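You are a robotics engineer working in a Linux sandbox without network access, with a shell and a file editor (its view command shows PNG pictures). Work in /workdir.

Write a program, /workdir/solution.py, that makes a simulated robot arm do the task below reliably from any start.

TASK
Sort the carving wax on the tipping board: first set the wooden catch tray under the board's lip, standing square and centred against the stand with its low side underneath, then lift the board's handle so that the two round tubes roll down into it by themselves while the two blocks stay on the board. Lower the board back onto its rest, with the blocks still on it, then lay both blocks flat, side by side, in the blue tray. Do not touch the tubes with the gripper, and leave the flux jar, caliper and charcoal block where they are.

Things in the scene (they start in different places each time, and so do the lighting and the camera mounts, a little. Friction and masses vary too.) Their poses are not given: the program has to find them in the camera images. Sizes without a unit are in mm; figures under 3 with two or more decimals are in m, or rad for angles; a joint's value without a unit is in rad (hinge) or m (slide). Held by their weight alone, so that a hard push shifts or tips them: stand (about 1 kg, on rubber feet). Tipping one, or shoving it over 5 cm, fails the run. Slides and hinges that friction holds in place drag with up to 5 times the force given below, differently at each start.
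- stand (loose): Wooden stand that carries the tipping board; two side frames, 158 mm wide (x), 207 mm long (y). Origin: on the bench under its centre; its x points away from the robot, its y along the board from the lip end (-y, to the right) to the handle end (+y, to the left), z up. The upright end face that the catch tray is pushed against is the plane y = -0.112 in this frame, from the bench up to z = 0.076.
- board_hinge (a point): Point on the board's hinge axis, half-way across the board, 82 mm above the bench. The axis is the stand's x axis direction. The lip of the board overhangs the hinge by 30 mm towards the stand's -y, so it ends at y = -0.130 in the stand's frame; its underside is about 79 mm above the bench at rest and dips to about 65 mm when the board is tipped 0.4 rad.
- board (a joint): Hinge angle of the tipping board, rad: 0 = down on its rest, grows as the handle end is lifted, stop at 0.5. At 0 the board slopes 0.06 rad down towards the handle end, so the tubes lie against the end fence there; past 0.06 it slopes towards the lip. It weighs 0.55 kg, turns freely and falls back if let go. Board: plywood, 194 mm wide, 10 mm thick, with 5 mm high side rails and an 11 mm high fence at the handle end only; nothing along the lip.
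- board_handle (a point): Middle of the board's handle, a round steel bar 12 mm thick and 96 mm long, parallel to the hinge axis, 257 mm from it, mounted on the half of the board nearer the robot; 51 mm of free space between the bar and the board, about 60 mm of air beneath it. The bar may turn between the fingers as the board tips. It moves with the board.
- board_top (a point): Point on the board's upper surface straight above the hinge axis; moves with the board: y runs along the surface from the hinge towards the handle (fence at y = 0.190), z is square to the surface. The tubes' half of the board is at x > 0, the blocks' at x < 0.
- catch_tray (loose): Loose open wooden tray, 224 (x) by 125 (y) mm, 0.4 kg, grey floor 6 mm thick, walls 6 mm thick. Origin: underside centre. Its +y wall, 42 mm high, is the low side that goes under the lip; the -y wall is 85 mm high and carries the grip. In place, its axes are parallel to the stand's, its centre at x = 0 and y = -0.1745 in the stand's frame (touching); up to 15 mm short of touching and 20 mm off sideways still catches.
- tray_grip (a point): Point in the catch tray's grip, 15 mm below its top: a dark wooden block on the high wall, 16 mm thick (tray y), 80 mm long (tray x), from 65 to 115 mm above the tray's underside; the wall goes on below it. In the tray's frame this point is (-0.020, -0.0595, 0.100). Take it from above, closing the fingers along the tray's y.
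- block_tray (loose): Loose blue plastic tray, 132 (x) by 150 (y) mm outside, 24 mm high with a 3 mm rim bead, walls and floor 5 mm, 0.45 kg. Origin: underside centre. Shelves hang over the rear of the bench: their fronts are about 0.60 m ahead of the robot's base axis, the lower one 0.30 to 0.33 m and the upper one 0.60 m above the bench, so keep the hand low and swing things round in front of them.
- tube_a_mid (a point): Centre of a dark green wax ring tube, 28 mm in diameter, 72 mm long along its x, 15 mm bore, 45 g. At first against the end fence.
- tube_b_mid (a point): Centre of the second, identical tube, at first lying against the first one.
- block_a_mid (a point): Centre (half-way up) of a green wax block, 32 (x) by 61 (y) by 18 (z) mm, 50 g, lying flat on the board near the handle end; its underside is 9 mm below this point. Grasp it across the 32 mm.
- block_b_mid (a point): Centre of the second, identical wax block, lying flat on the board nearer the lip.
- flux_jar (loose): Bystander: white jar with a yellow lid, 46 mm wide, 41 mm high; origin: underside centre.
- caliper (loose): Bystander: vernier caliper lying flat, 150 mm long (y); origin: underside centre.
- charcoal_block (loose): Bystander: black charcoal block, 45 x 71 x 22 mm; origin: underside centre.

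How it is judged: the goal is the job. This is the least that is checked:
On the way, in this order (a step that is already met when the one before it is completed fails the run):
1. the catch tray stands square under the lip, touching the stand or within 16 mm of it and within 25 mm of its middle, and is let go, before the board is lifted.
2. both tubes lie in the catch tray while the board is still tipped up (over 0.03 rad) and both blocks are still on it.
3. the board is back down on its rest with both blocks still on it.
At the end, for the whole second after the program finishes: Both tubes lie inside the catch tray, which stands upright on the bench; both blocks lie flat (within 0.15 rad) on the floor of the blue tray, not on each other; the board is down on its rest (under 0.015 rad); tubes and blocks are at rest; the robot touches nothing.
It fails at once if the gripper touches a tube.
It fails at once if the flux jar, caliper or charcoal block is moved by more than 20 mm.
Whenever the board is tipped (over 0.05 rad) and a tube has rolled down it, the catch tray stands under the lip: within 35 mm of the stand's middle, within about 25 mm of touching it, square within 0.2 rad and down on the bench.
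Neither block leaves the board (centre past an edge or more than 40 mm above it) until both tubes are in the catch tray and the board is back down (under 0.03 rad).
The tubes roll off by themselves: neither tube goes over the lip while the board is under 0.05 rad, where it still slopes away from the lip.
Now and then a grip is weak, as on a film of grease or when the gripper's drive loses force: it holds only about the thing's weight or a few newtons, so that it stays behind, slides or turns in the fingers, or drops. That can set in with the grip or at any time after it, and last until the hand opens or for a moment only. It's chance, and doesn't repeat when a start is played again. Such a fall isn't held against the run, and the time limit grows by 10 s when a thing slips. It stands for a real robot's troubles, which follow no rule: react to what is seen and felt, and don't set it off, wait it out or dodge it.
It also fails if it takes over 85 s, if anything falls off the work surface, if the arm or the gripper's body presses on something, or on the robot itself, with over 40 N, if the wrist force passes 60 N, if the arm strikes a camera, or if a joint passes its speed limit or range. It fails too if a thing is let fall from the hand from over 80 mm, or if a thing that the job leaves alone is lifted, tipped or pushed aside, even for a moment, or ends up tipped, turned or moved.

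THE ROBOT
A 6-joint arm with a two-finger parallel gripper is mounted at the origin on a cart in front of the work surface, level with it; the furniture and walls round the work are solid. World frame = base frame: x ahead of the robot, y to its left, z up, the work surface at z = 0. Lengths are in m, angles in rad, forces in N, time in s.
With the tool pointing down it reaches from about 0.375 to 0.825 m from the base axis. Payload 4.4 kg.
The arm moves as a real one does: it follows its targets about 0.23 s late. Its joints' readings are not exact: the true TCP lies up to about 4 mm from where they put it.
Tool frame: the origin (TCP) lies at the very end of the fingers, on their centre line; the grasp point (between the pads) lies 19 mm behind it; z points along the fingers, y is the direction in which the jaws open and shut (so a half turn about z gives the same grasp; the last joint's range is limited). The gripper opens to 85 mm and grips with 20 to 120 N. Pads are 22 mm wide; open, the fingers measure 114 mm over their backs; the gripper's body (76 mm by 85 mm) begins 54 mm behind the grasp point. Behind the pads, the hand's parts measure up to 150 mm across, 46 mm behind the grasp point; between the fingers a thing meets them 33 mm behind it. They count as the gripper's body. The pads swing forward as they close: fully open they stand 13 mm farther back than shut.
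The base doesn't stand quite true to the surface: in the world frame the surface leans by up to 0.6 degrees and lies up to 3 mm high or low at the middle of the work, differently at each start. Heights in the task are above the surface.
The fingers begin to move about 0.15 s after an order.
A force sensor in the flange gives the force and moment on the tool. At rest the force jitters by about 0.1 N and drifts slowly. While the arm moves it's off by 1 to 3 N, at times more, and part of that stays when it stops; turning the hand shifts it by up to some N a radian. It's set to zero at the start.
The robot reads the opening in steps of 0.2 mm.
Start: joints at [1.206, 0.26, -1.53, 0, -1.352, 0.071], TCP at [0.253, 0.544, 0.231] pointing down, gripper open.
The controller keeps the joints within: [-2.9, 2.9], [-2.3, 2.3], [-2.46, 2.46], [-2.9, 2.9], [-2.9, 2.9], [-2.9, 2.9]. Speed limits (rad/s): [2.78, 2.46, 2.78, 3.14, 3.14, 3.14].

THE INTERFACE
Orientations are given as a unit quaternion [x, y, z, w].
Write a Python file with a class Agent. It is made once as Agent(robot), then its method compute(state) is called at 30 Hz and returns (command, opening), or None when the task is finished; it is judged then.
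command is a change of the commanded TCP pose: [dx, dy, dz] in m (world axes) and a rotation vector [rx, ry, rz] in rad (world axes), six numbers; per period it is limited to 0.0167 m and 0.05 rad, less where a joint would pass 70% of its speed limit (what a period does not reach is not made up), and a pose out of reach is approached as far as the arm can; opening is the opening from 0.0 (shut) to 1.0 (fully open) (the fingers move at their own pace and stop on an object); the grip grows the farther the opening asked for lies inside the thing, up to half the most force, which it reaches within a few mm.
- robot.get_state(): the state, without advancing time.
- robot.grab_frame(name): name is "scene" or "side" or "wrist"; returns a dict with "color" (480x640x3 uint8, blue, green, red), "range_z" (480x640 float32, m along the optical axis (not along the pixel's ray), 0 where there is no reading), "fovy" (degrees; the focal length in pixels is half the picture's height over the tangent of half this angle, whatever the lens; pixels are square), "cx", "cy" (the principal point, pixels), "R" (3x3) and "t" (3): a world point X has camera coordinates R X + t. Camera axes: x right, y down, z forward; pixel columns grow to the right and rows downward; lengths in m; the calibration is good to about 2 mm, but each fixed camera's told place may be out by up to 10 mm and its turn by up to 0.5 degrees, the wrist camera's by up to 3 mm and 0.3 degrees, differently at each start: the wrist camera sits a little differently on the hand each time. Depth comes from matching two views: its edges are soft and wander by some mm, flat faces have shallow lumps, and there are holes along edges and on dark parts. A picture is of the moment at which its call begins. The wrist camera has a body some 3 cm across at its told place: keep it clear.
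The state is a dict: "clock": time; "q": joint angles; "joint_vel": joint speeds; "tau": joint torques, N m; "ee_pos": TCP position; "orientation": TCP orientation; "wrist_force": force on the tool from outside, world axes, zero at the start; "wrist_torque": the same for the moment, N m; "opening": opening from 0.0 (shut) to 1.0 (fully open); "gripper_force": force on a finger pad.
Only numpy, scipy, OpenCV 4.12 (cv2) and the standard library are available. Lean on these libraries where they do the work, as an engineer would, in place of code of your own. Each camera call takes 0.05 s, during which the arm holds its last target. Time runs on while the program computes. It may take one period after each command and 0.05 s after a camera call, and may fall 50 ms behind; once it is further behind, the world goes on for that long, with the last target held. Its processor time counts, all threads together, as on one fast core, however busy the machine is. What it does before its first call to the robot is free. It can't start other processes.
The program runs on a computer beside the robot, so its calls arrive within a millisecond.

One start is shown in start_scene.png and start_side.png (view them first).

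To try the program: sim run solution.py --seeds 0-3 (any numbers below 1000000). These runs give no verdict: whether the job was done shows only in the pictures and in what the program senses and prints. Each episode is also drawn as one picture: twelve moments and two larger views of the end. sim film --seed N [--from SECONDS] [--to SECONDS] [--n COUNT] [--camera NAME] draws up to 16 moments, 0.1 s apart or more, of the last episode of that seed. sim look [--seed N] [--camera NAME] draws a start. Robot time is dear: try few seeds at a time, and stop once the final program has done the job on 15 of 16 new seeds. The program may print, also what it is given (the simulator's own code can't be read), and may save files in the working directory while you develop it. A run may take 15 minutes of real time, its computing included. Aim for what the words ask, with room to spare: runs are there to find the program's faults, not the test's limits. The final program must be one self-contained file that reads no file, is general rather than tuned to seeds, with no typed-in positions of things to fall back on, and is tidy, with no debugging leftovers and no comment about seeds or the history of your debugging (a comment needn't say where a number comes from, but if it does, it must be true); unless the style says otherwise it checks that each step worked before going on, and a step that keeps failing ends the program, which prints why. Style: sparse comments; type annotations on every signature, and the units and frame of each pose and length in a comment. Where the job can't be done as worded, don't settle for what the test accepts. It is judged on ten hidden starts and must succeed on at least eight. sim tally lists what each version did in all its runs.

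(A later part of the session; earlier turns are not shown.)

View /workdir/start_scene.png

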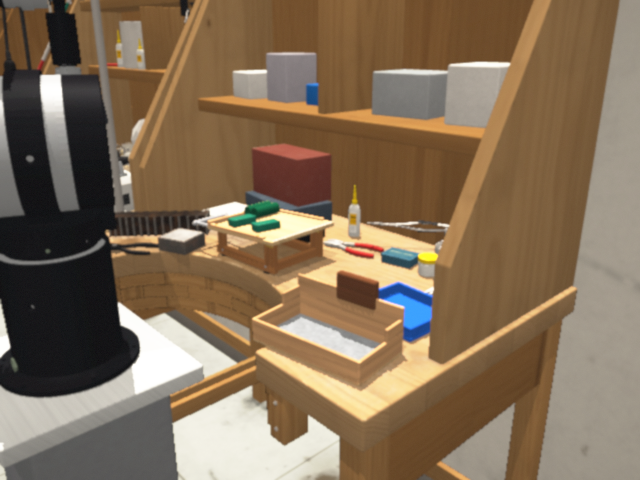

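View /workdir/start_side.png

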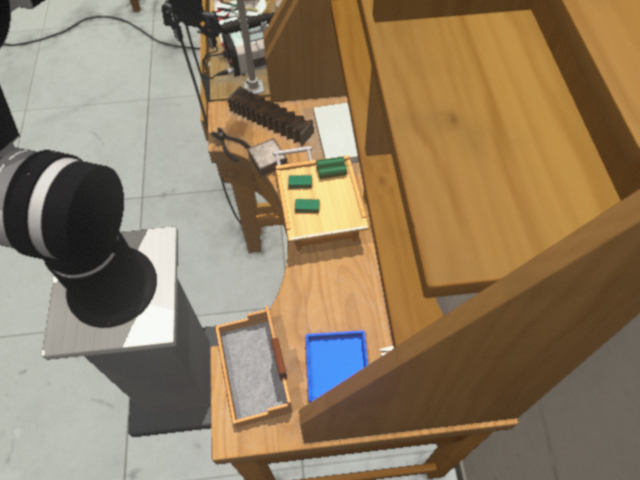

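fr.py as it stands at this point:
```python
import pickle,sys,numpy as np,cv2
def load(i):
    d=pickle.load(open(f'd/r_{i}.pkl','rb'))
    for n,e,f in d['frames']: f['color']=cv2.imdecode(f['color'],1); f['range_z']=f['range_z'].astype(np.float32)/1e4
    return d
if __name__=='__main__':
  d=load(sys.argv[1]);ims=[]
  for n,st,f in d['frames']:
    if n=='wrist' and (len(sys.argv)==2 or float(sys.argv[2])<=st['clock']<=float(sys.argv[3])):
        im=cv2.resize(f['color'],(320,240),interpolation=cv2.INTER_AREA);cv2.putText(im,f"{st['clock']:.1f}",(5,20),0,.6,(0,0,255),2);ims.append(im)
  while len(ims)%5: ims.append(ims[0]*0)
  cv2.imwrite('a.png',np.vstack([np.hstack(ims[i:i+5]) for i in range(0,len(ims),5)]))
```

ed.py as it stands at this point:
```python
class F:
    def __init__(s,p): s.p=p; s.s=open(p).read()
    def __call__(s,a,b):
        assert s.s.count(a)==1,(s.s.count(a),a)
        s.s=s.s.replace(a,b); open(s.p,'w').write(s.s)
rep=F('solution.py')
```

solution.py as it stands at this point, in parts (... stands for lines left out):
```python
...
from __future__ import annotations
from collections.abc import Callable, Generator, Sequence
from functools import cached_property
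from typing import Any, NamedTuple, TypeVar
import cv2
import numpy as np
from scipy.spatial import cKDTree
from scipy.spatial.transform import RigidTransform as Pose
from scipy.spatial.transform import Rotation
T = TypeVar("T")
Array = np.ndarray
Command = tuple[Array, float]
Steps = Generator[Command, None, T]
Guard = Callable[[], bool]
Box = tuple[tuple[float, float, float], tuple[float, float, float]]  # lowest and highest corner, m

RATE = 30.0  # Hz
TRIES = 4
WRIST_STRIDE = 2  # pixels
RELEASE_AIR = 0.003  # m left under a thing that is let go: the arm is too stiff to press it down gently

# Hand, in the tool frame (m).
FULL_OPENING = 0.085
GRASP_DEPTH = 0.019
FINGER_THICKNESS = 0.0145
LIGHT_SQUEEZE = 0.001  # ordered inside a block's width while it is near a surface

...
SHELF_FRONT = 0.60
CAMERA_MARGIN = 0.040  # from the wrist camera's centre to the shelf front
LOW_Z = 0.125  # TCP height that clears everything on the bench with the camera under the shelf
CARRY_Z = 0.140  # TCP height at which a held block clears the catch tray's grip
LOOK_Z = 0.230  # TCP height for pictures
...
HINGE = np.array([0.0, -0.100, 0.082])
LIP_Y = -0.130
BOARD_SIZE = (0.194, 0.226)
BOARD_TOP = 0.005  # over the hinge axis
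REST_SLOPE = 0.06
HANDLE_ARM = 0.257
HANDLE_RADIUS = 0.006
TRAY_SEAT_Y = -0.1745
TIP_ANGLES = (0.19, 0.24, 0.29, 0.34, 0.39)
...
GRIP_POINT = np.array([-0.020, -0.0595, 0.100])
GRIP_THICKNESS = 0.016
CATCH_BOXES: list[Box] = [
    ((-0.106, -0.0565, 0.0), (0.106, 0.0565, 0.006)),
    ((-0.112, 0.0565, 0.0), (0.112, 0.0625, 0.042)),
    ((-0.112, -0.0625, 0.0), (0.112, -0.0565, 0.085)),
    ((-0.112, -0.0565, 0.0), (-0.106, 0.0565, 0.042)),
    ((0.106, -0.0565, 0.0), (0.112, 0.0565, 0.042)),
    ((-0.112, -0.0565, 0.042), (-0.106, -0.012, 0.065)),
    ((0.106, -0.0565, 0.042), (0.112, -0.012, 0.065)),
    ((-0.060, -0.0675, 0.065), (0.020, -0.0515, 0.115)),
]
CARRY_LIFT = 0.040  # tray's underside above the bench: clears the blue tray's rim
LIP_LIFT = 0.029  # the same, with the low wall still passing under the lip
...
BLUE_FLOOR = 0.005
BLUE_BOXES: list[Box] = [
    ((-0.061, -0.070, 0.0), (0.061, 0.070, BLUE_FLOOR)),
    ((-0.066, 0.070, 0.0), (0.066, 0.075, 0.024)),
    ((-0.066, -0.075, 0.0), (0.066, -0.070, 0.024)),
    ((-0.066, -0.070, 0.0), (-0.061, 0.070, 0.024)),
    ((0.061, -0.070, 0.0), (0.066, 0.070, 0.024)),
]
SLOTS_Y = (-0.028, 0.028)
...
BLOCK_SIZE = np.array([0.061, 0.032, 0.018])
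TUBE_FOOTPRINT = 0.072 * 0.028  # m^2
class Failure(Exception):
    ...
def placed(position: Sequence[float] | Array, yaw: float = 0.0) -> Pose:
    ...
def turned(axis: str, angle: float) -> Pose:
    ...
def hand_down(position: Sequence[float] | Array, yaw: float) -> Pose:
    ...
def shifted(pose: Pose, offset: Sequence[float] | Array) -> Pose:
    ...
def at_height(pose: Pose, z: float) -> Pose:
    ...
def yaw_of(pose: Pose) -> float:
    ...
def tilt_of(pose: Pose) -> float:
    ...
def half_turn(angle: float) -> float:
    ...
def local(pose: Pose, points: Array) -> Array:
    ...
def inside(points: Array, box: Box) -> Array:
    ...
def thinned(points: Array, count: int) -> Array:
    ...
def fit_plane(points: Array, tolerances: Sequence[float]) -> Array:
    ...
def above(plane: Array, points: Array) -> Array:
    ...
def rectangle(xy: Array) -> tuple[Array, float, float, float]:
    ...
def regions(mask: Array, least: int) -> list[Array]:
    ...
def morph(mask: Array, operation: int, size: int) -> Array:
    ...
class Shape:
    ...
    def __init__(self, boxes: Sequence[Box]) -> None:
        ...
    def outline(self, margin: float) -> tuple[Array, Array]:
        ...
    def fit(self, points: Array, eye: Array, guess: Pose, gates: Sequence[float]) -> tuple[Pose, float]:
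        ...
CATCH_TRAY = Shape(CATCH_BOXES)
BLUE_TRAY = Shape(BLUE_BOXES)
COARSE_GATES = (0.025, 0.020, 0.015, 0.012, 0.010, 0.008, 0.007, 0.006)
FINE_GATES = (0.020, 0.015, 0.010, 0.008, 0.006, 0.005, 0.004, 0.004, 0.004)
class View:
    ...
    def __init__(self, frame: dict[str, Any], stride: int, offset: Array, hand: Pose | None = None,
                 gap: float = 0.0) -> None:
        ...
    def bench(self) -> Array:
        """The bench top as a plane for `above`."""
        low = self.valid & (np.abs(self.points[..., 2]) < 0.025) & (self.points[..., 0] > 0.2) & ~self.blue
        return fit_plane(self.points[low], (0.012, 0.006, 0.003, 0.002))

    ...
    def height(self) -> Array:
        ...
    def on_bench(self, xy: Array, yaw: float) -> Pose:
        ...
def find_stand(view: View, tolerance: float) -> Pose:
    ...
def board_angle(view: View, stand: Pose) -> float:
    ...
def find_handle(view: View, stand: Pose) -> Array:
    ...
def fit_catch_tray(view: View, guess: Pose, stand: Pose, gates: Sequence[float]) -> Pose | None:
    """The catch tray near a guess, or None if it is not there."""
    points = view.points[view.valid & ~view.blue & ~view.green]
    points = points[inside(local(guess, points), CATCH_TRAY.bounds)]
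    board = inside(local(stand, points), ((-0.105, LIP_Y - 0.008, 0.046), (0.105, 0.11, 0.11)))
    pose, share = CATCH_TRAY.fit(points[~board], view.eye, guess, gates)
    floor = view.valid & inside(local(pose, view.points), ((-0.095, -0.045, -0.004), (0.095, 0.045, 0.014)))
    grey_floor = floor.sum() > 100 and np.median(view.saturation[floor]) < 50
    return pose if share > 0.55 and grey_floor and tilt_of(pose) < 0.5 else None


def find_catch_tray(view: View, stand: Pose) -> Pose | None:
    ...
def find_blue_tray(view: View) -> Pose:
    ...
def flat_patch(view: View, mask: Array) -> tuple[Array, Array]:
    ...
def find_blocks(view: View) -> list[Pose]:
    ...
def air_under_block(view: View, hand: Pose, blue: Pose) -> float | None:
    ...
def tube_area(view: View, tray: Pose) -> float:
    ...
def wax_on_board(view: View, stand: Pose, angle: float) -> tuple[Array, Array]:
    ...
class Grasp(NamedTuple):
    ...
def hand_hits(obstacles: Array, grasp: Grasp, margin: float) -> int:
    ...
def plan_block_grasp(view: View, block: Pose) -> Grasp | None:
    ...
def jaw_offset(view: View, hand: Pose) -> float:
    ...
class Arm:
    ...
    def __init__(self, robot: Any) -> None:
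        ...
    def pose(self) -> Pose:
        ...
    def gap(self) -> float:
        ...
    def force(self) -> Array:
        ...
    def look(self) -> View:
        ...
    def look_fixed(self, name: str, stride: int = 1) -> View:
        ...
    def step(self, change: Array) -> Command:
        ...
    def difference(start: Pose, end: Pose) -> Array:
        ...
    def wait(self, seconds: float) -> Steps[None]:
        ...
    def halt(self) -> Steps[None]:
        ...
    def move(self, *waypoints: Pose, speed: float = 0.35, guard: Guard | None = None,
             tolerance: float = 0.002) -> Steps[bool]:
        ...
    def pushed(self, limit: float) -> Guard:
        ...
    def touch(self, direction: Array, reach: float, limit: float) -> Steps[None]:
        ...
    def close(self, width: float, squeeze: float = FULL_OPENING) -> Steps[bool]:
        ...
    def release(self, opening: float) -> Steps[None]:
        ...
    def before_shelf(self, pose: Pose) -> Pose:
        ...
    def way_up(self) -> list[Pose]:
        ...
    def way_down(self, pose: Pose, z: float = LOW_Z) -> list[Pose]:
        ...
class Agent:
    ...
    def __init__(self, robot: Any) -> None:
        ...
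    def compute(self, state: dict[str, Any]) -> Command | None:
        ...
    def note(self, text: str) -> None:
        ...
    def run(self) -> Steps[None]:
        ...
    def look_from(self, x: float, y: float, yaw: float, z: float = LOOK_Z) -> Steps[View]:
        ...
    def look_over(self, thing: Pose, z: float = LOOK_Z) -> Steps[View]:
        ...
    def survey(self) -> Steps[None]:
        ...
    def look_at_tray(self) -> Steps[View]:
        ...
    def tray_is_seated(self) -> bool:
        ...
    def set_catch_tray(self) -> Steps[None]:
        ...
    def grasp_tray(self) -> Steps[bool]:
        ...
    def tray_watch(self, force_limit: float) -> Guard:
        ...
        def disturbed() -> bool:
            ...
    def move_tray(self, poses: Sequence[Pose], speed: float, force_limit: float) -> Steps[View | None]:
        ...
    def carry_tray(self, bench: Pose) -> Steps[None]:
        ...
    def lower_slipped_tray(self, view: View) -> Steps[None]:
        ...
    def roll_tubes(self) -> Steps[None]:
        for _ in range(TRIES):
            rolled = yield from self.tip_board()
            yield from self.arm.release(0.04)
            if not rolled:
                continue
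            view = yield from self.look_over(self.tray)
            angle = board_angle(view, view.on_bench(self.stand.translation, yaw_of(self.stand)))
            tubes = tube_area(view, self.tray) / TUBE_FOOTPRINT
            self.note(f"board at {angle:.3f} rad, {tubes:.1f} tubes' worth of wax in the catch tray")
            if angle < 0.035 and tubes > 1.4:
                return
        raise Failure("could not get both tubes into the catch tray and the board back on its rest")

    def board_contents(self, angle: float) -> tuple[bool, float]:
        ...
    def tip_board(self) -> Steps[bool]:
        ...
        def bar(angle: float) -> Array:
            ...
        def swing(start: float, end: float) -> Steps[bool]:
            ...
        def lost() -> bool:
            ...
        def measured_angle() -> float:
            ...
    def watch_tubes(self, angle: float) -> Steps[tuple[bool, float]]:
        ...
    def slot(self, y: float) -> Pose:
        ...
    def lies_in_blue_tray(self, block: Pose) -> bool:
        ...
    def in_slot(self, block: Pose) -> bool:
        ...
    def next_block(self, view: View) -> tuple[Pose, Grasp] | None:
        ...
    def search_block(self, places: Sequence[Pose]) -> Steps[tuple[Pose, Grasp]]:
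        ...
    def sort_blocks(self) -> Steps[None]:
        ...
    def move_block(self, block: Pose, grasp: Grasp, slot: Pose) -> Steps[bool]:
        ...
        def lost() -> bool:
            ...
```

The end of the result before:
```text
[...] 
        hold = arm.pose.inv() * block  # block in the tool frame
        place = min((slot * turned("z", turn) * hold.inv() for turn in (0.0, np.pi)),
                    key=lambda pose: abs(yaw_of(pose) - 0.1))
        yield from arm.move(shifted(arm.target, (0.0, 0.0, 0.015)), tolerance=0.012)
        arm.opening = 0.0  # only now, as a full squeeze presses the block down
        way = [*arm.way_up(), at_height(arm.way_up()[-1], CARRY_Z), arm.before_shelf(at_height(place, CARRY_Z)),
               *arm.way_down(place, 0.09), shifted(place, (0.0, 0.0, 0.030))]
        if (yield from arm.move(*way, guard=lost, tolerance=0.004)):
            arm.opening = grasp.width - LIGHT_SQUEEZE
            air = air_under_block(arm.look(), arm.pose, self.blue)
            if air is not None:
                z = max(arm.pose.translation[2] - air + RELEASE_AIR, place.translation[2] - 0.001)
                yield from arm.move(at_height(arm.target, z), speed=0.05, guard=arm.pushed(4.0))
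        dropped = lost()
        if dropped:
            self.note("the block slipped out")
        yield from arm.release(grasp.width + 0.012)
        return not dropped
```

```bash
cd /workdir; cat > t5.py <<'E'
from solution import *
from fr import load
import sys
for i in (8023,2509,2255,8427,9221,6594,5682,2452):
    d=load(i);o=[]
    for n,e,f in d['frames']:
        if n=='wrist' and 1<e['clock']<32 and e['ee_pos'][1]<.1 and e['ee_pos'][2]>.11:
            h=Pose.from_components(e['ee_pos'],Rotation.from_quat(e['orientation']));v=View(f,2,h.rotation.apply(d['fix']),h,e['opening']*.085)
            b=v.bench;o.append(f"{e['clock']:.0f}:({b[0]*1e3:.0f},{b[1]*1e3:.0f},{b@(.53,-.04,1)*1e3:.1f})")
    print(i,' '.join(o))
E
python3 t5.py
```

```text
8023 3:(-9,-4,-2.9) 5:(-15,-3,-2.9) 8:(-12,-1,-2.2) 8:(-11,-1,-2.2) 8:(-11,-1,-2.2) 8:(-11,-1,-2.2) 9:(-10,-1,-2.2) 9:(-9,-2,-2.2) 9:(-8,-3,-2.3) 10:(-8,-4,-2.3) 10:(-7,-5,-2.4) 10:(-8,-6,-2.4) 10:(-7,-6,-2.4) 11:(-8,-6,-2.5) 11:(-8,-6,-2.5) 11:(-7,-6,-2.5) 15:(-8,8,1.2) 25:(-9,5,0.4)
2509 3:(-13,0,-1.5) 5:(-18,0,-3.1) 8:(-15,3,-2.8) 8:(-14,3,-2.8) 8:(-14,3,-2.8) 8:(-14,3,-2.8) 9:(-14,3,-2.6) 9:(-14,4,-2.3) 9:(-13,4,-2.1) 10:(-13,5,-1.8) 10:(-12,5,-1.7) 10:(-11,5,-1.6) 11:(-11,5,-1.6) 11:(-11,5,-1.5) 11:(-11,5,-1.5) 11:(-11,5,-1.6) 15:(-11,11,-0.2) 26:(-11,8,-0.9)
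2255 3:(5,-8,-4.5) 5:(-1,-7,-5.5) 8:(3,-5,-5.3) 8:(3,-4,-5.2) 8:(3,-5,-5.3) 8:(3,-5,-5.4) 9:(3,-5,-5.5) 9:(3,-7,-5.8) 9:(2,-8,-6.0) 10:(0,-9,-6.0) 10:(-1,-9,-5.8) 10:(-1,-9,-5.8) 10:(-1,-9,-5.8) 10:(-1,-9,-5.8) 11:(-1,-9,-5.9) 11:(-1,-10,-5.8) 15:(-1,-9,-5.3) 25:(-1,-9,-5.0)
8427 5:(-4,-8,0.1) 8:(-1,-7,0.3) 8:(-0,-6,0.4) 8:(-1,-6,0.3) 8:(-1,-6,0.4) 9:(-1,-6,0.5) 9:(-0,-5,0.7) 9:(0,-5,0.9) 10:(-0,-5,1.2) 10:(1,-4,1.3) 10:(2,-4,1.4) 10:(2,-4,1.4) 10:(2,-4,1.4) 11:(2,-4,1.4) 11:(3,-5,1.4) 11:(2,-5,1.4) 14:(2,-3,1.4) 25:(1,-2,1.7)
9221 3:(-4,-5,0.6) 5:(-16,-10,-1.3) 8:(-6,-2,-0.9) 8:(-6,-3,-0.9) 10:(-8,-5,-0.6) 14:(-8,-3,0.5) 25:(-8,-5,0.3)
6594 5:(-16,-5,-1.3) 8:(-0,5,-0.6) 8:(-0,5,-0.6) 10:(-1,5,-0.3) 12:(-1,4,-0.4) 15:(-1,5,-0.4) 15:(-1,5,-0.3) 17:(-2,5,0.5) 21:(-2,7,1.2)
5682 3:(-12,-3,2.2) 5:(-22,-7,-0.2) 8:(-14,-0,0.9) 8:(-14,-0,0.9) 11:(-13,2,2.1) 14:(-13,4,2.3) 25:(-13,3,2.2)
2452 5:(-15,1,-4.9) 8:(-5,9,-4.3) 8:(-5,9,-4.3) 10:(-4,6,-4.1) 14:(-4,8,-3.3) 25:(-4,7,-3.5)
```

```bash
cd /workdir; python3 - <<'E'
from ed import *
rep('''        """The bench top as a plane for `above`."""
        low = self.valid & (np.abs(self.points[..., 2]) < 0.025) & (self.points[..., 0] > 0.2) & ~self.blue
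        return fit_plane(self.points[low], (0.012, 0.006, 0.003, 0.002))''','''        """The bench top, without the trays' grey and blue floors, as a plane for `above`."""
        low = self.valid & (np.abs(self.points[..., 2]) < 0.025) & (self.points[..., 0] > 0.2) & ~self.blue
        wood = low & (self.saturation > GREY_SATURATION)
        return fit_plane(self.points[wood], (0.012, 0.006, 0.003, 0.002))''')
rep("[floor]) < 50","[floor]) < GREY_SATURATION")
rep("WRIST_STRIDE = 2  # pixels\n","WRIST_STRIDE = 2  # pixels\nGREY_SATURATION = 48  # of 255: wood is above it, the catch tray's floor below\n")
rep("if angle < 0.035 and","if angle < 0.03 and")
E
python3 t5.py | cut -c1-60,200-; cat > t6.py <<'E'
from solution import *
from fr import load
import glob,pickle
for i in (8023,2509,2255,8427,9221,6594,5682,2452,6935,6715,2890,129):
    d=load(i);o=[];st=Pose.from_matrix(d['stand']);tr=Pose.from_matrix(d['tray']);gs=[];fs=[];ws=[];bl=[]
    for n,e,f in d['frames']:
        if n=='wrist' and e['clock']>1 and e['ee_pos'][2]>.18:
            h=Pose.from_components(e['ee_pos'],Rotation.from_quat(e['orientation']));v=View(f,2,h.rotation.apply(d['fix']),h,e['opening']*.085)
            hsv=cv2.cvtColor(np.ascontiguousarray(f['color'][::2,::2]),cv2.COLOR_BGR2HSV)
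            if abs(e['ee_pos'][1]-tr.translation[1])<.01 and e['clock']>20: o.append(round(board_angle(v,v.on_bench(st.translation,yaw_of(st))),3)); fs.append(np.median(hsv[...,1][v.valid&inside(local(tr,v.points),((-.09,-.04,0),(.09,.04,.012)))]))
            for b in find_blocks(v):
                k=v.valid&inside(local(b,v.points),((-.026,-.012,.004),(.026,.012,.014)));gs.append(np.percentile(hsv[k],[3,97],axis=0))
            ws.append(np.median(hsv[...,1][v.valid&(abs(v.height)<.002)]))
    gs=np.array(gs);print(i,o,'floorS',fs,'woodS',min(ws),'block HSV lo',gs[:,0].min(0),'hi',gs[:,1].max(0))
E
python3 t6.py
```

```text
8023 3:(-9,-4,-2.9) 5:(-12,-1,-2.9) 8:(-12,-1,-2.3) 8:(-11,-8,-6,-2.5) 11:(-8,-6,-2.4) 11:(-8,-6,-2.5) 11:(-7,-6,-2.5) 15:(-7,-7,-3.0) 25:(-7,-7,-2.7)
2509 3:(-13,0,-1.6) 5:(-15,3,-3.1) 8:(-15,3,-2.8) 8:(-14,3,-1.6) 11:(-11,5,-1.6) 11:(-11,5,-1.6) 11:(-11,5,-1.6) 15:(-10,4,-1.9) 26:(-10,4,-1.9)
2255 3:(5,-8,-4.5) 5:(3,-4,-5.4) 8:(3,-4,-5.3) 8:(3,-4,-5.2)1,-9,-5.8) 11:(-1,-9,-5.8) 11:(-1,-9,-5.8) 15:(-1,-10,-5.5) 25:(-0,-11,-5.2)
8427 5:(-1,-6,-0.0) 8:(-1,-7,0.3) 8:(-0,-6,0.3) 8:(-1,-6,0.34) 11:(2,-5,1.3) 11:(2,-4,1.4) 14:(3,-5,1.0) 25:(3,-5,1.1)
9221 3:(-4,-5,0.6) 5:(-6,-2,-0.7) 8:(-6,-2,-0.9) 8:(-6,-2,-0
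6594 5:(-0,5,-0.6) 8:(-0,5,-0.7) 8:(0,5,-0.6) 10:(-1,5,-0.4)
5682 3:(-12,-3,2.2) 5:(-14,-0,0.3) 8:(-14,0,0.9) 8:(-14,-0,0
2452 5:(-5,8,-4.4) 8:(-5,9,-4.3) 8:(-5,9,-4.3) 10:(-4,6,-4.1
8023 [0.005] floorS [np.float64(7.0)] woodS 87.0 block HSV lo [57.   53.18 90.  ] hi [ 87. 139. 186.]
2509 [0.005] floorS [np.float64(6.0)] woodS 102.0 block HSV lo [ 76.   114.18  66.  ] hi [ 80. 148. 157.]
2255 [0.004] floorS [np.float64(0.0)] woodS 93.0 block HSV lo [ 78.   125.57 108.  ] hi [ 80. 149. 176.]
8427 [0.004] floorS [np.float64(8.0)] woodS 81.0 block HSV lo [ 78. 123.  76.] hi [ 82.   152.59 190.  ]
9221 [-0.0] floorS [np.float64(16.0)] woodS 91.0 block HSV lo [ 75. 117.  65.] hi [ 78. 147. 154.]
6594 [0.001] floorS [np.float64(8.0)] woodS 88.0 block HSV lo [ 77. 113.  47.] hi [ 82. 151. 168.]
5682 [0.006] floorS [np.float64(11.0)] woodS 90.0 block HSV lo [ 78. 127.  72.] hi [ 80.   155.   175.12]
2452 [0.002] floorS [np.float64(11.0)] woodS 86.0 block HSV lo [ 76.   120.58  75.  ] hi [ 79. 150. 183.]
6935 [0.004] floorS [np.float64(21.0)] woodS 97.0 block HSV lo [46. 53. 69.] hi [ 85. 148. 169.]
6715 [0.008] floorS [np.float64(5.0)] woodS 92.0 block HSV lo [ 77.  118.2  48. ] hi [ 80. 150. 188.]
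2890 [0.003] floorS [np.float64(7.0)] woodS 83.0 block HSV lo [ 76. 108.  61.] hi [ 81. 147. 185.]
129 [0.001, 0.002, 0.001] floorS [np.float64(0.0), np.float64(0.0), np.float64(0.0)] woodS 86.0 block HSV lo [69.   74.41 76.62] hi [ 84. 152. 187.]
```

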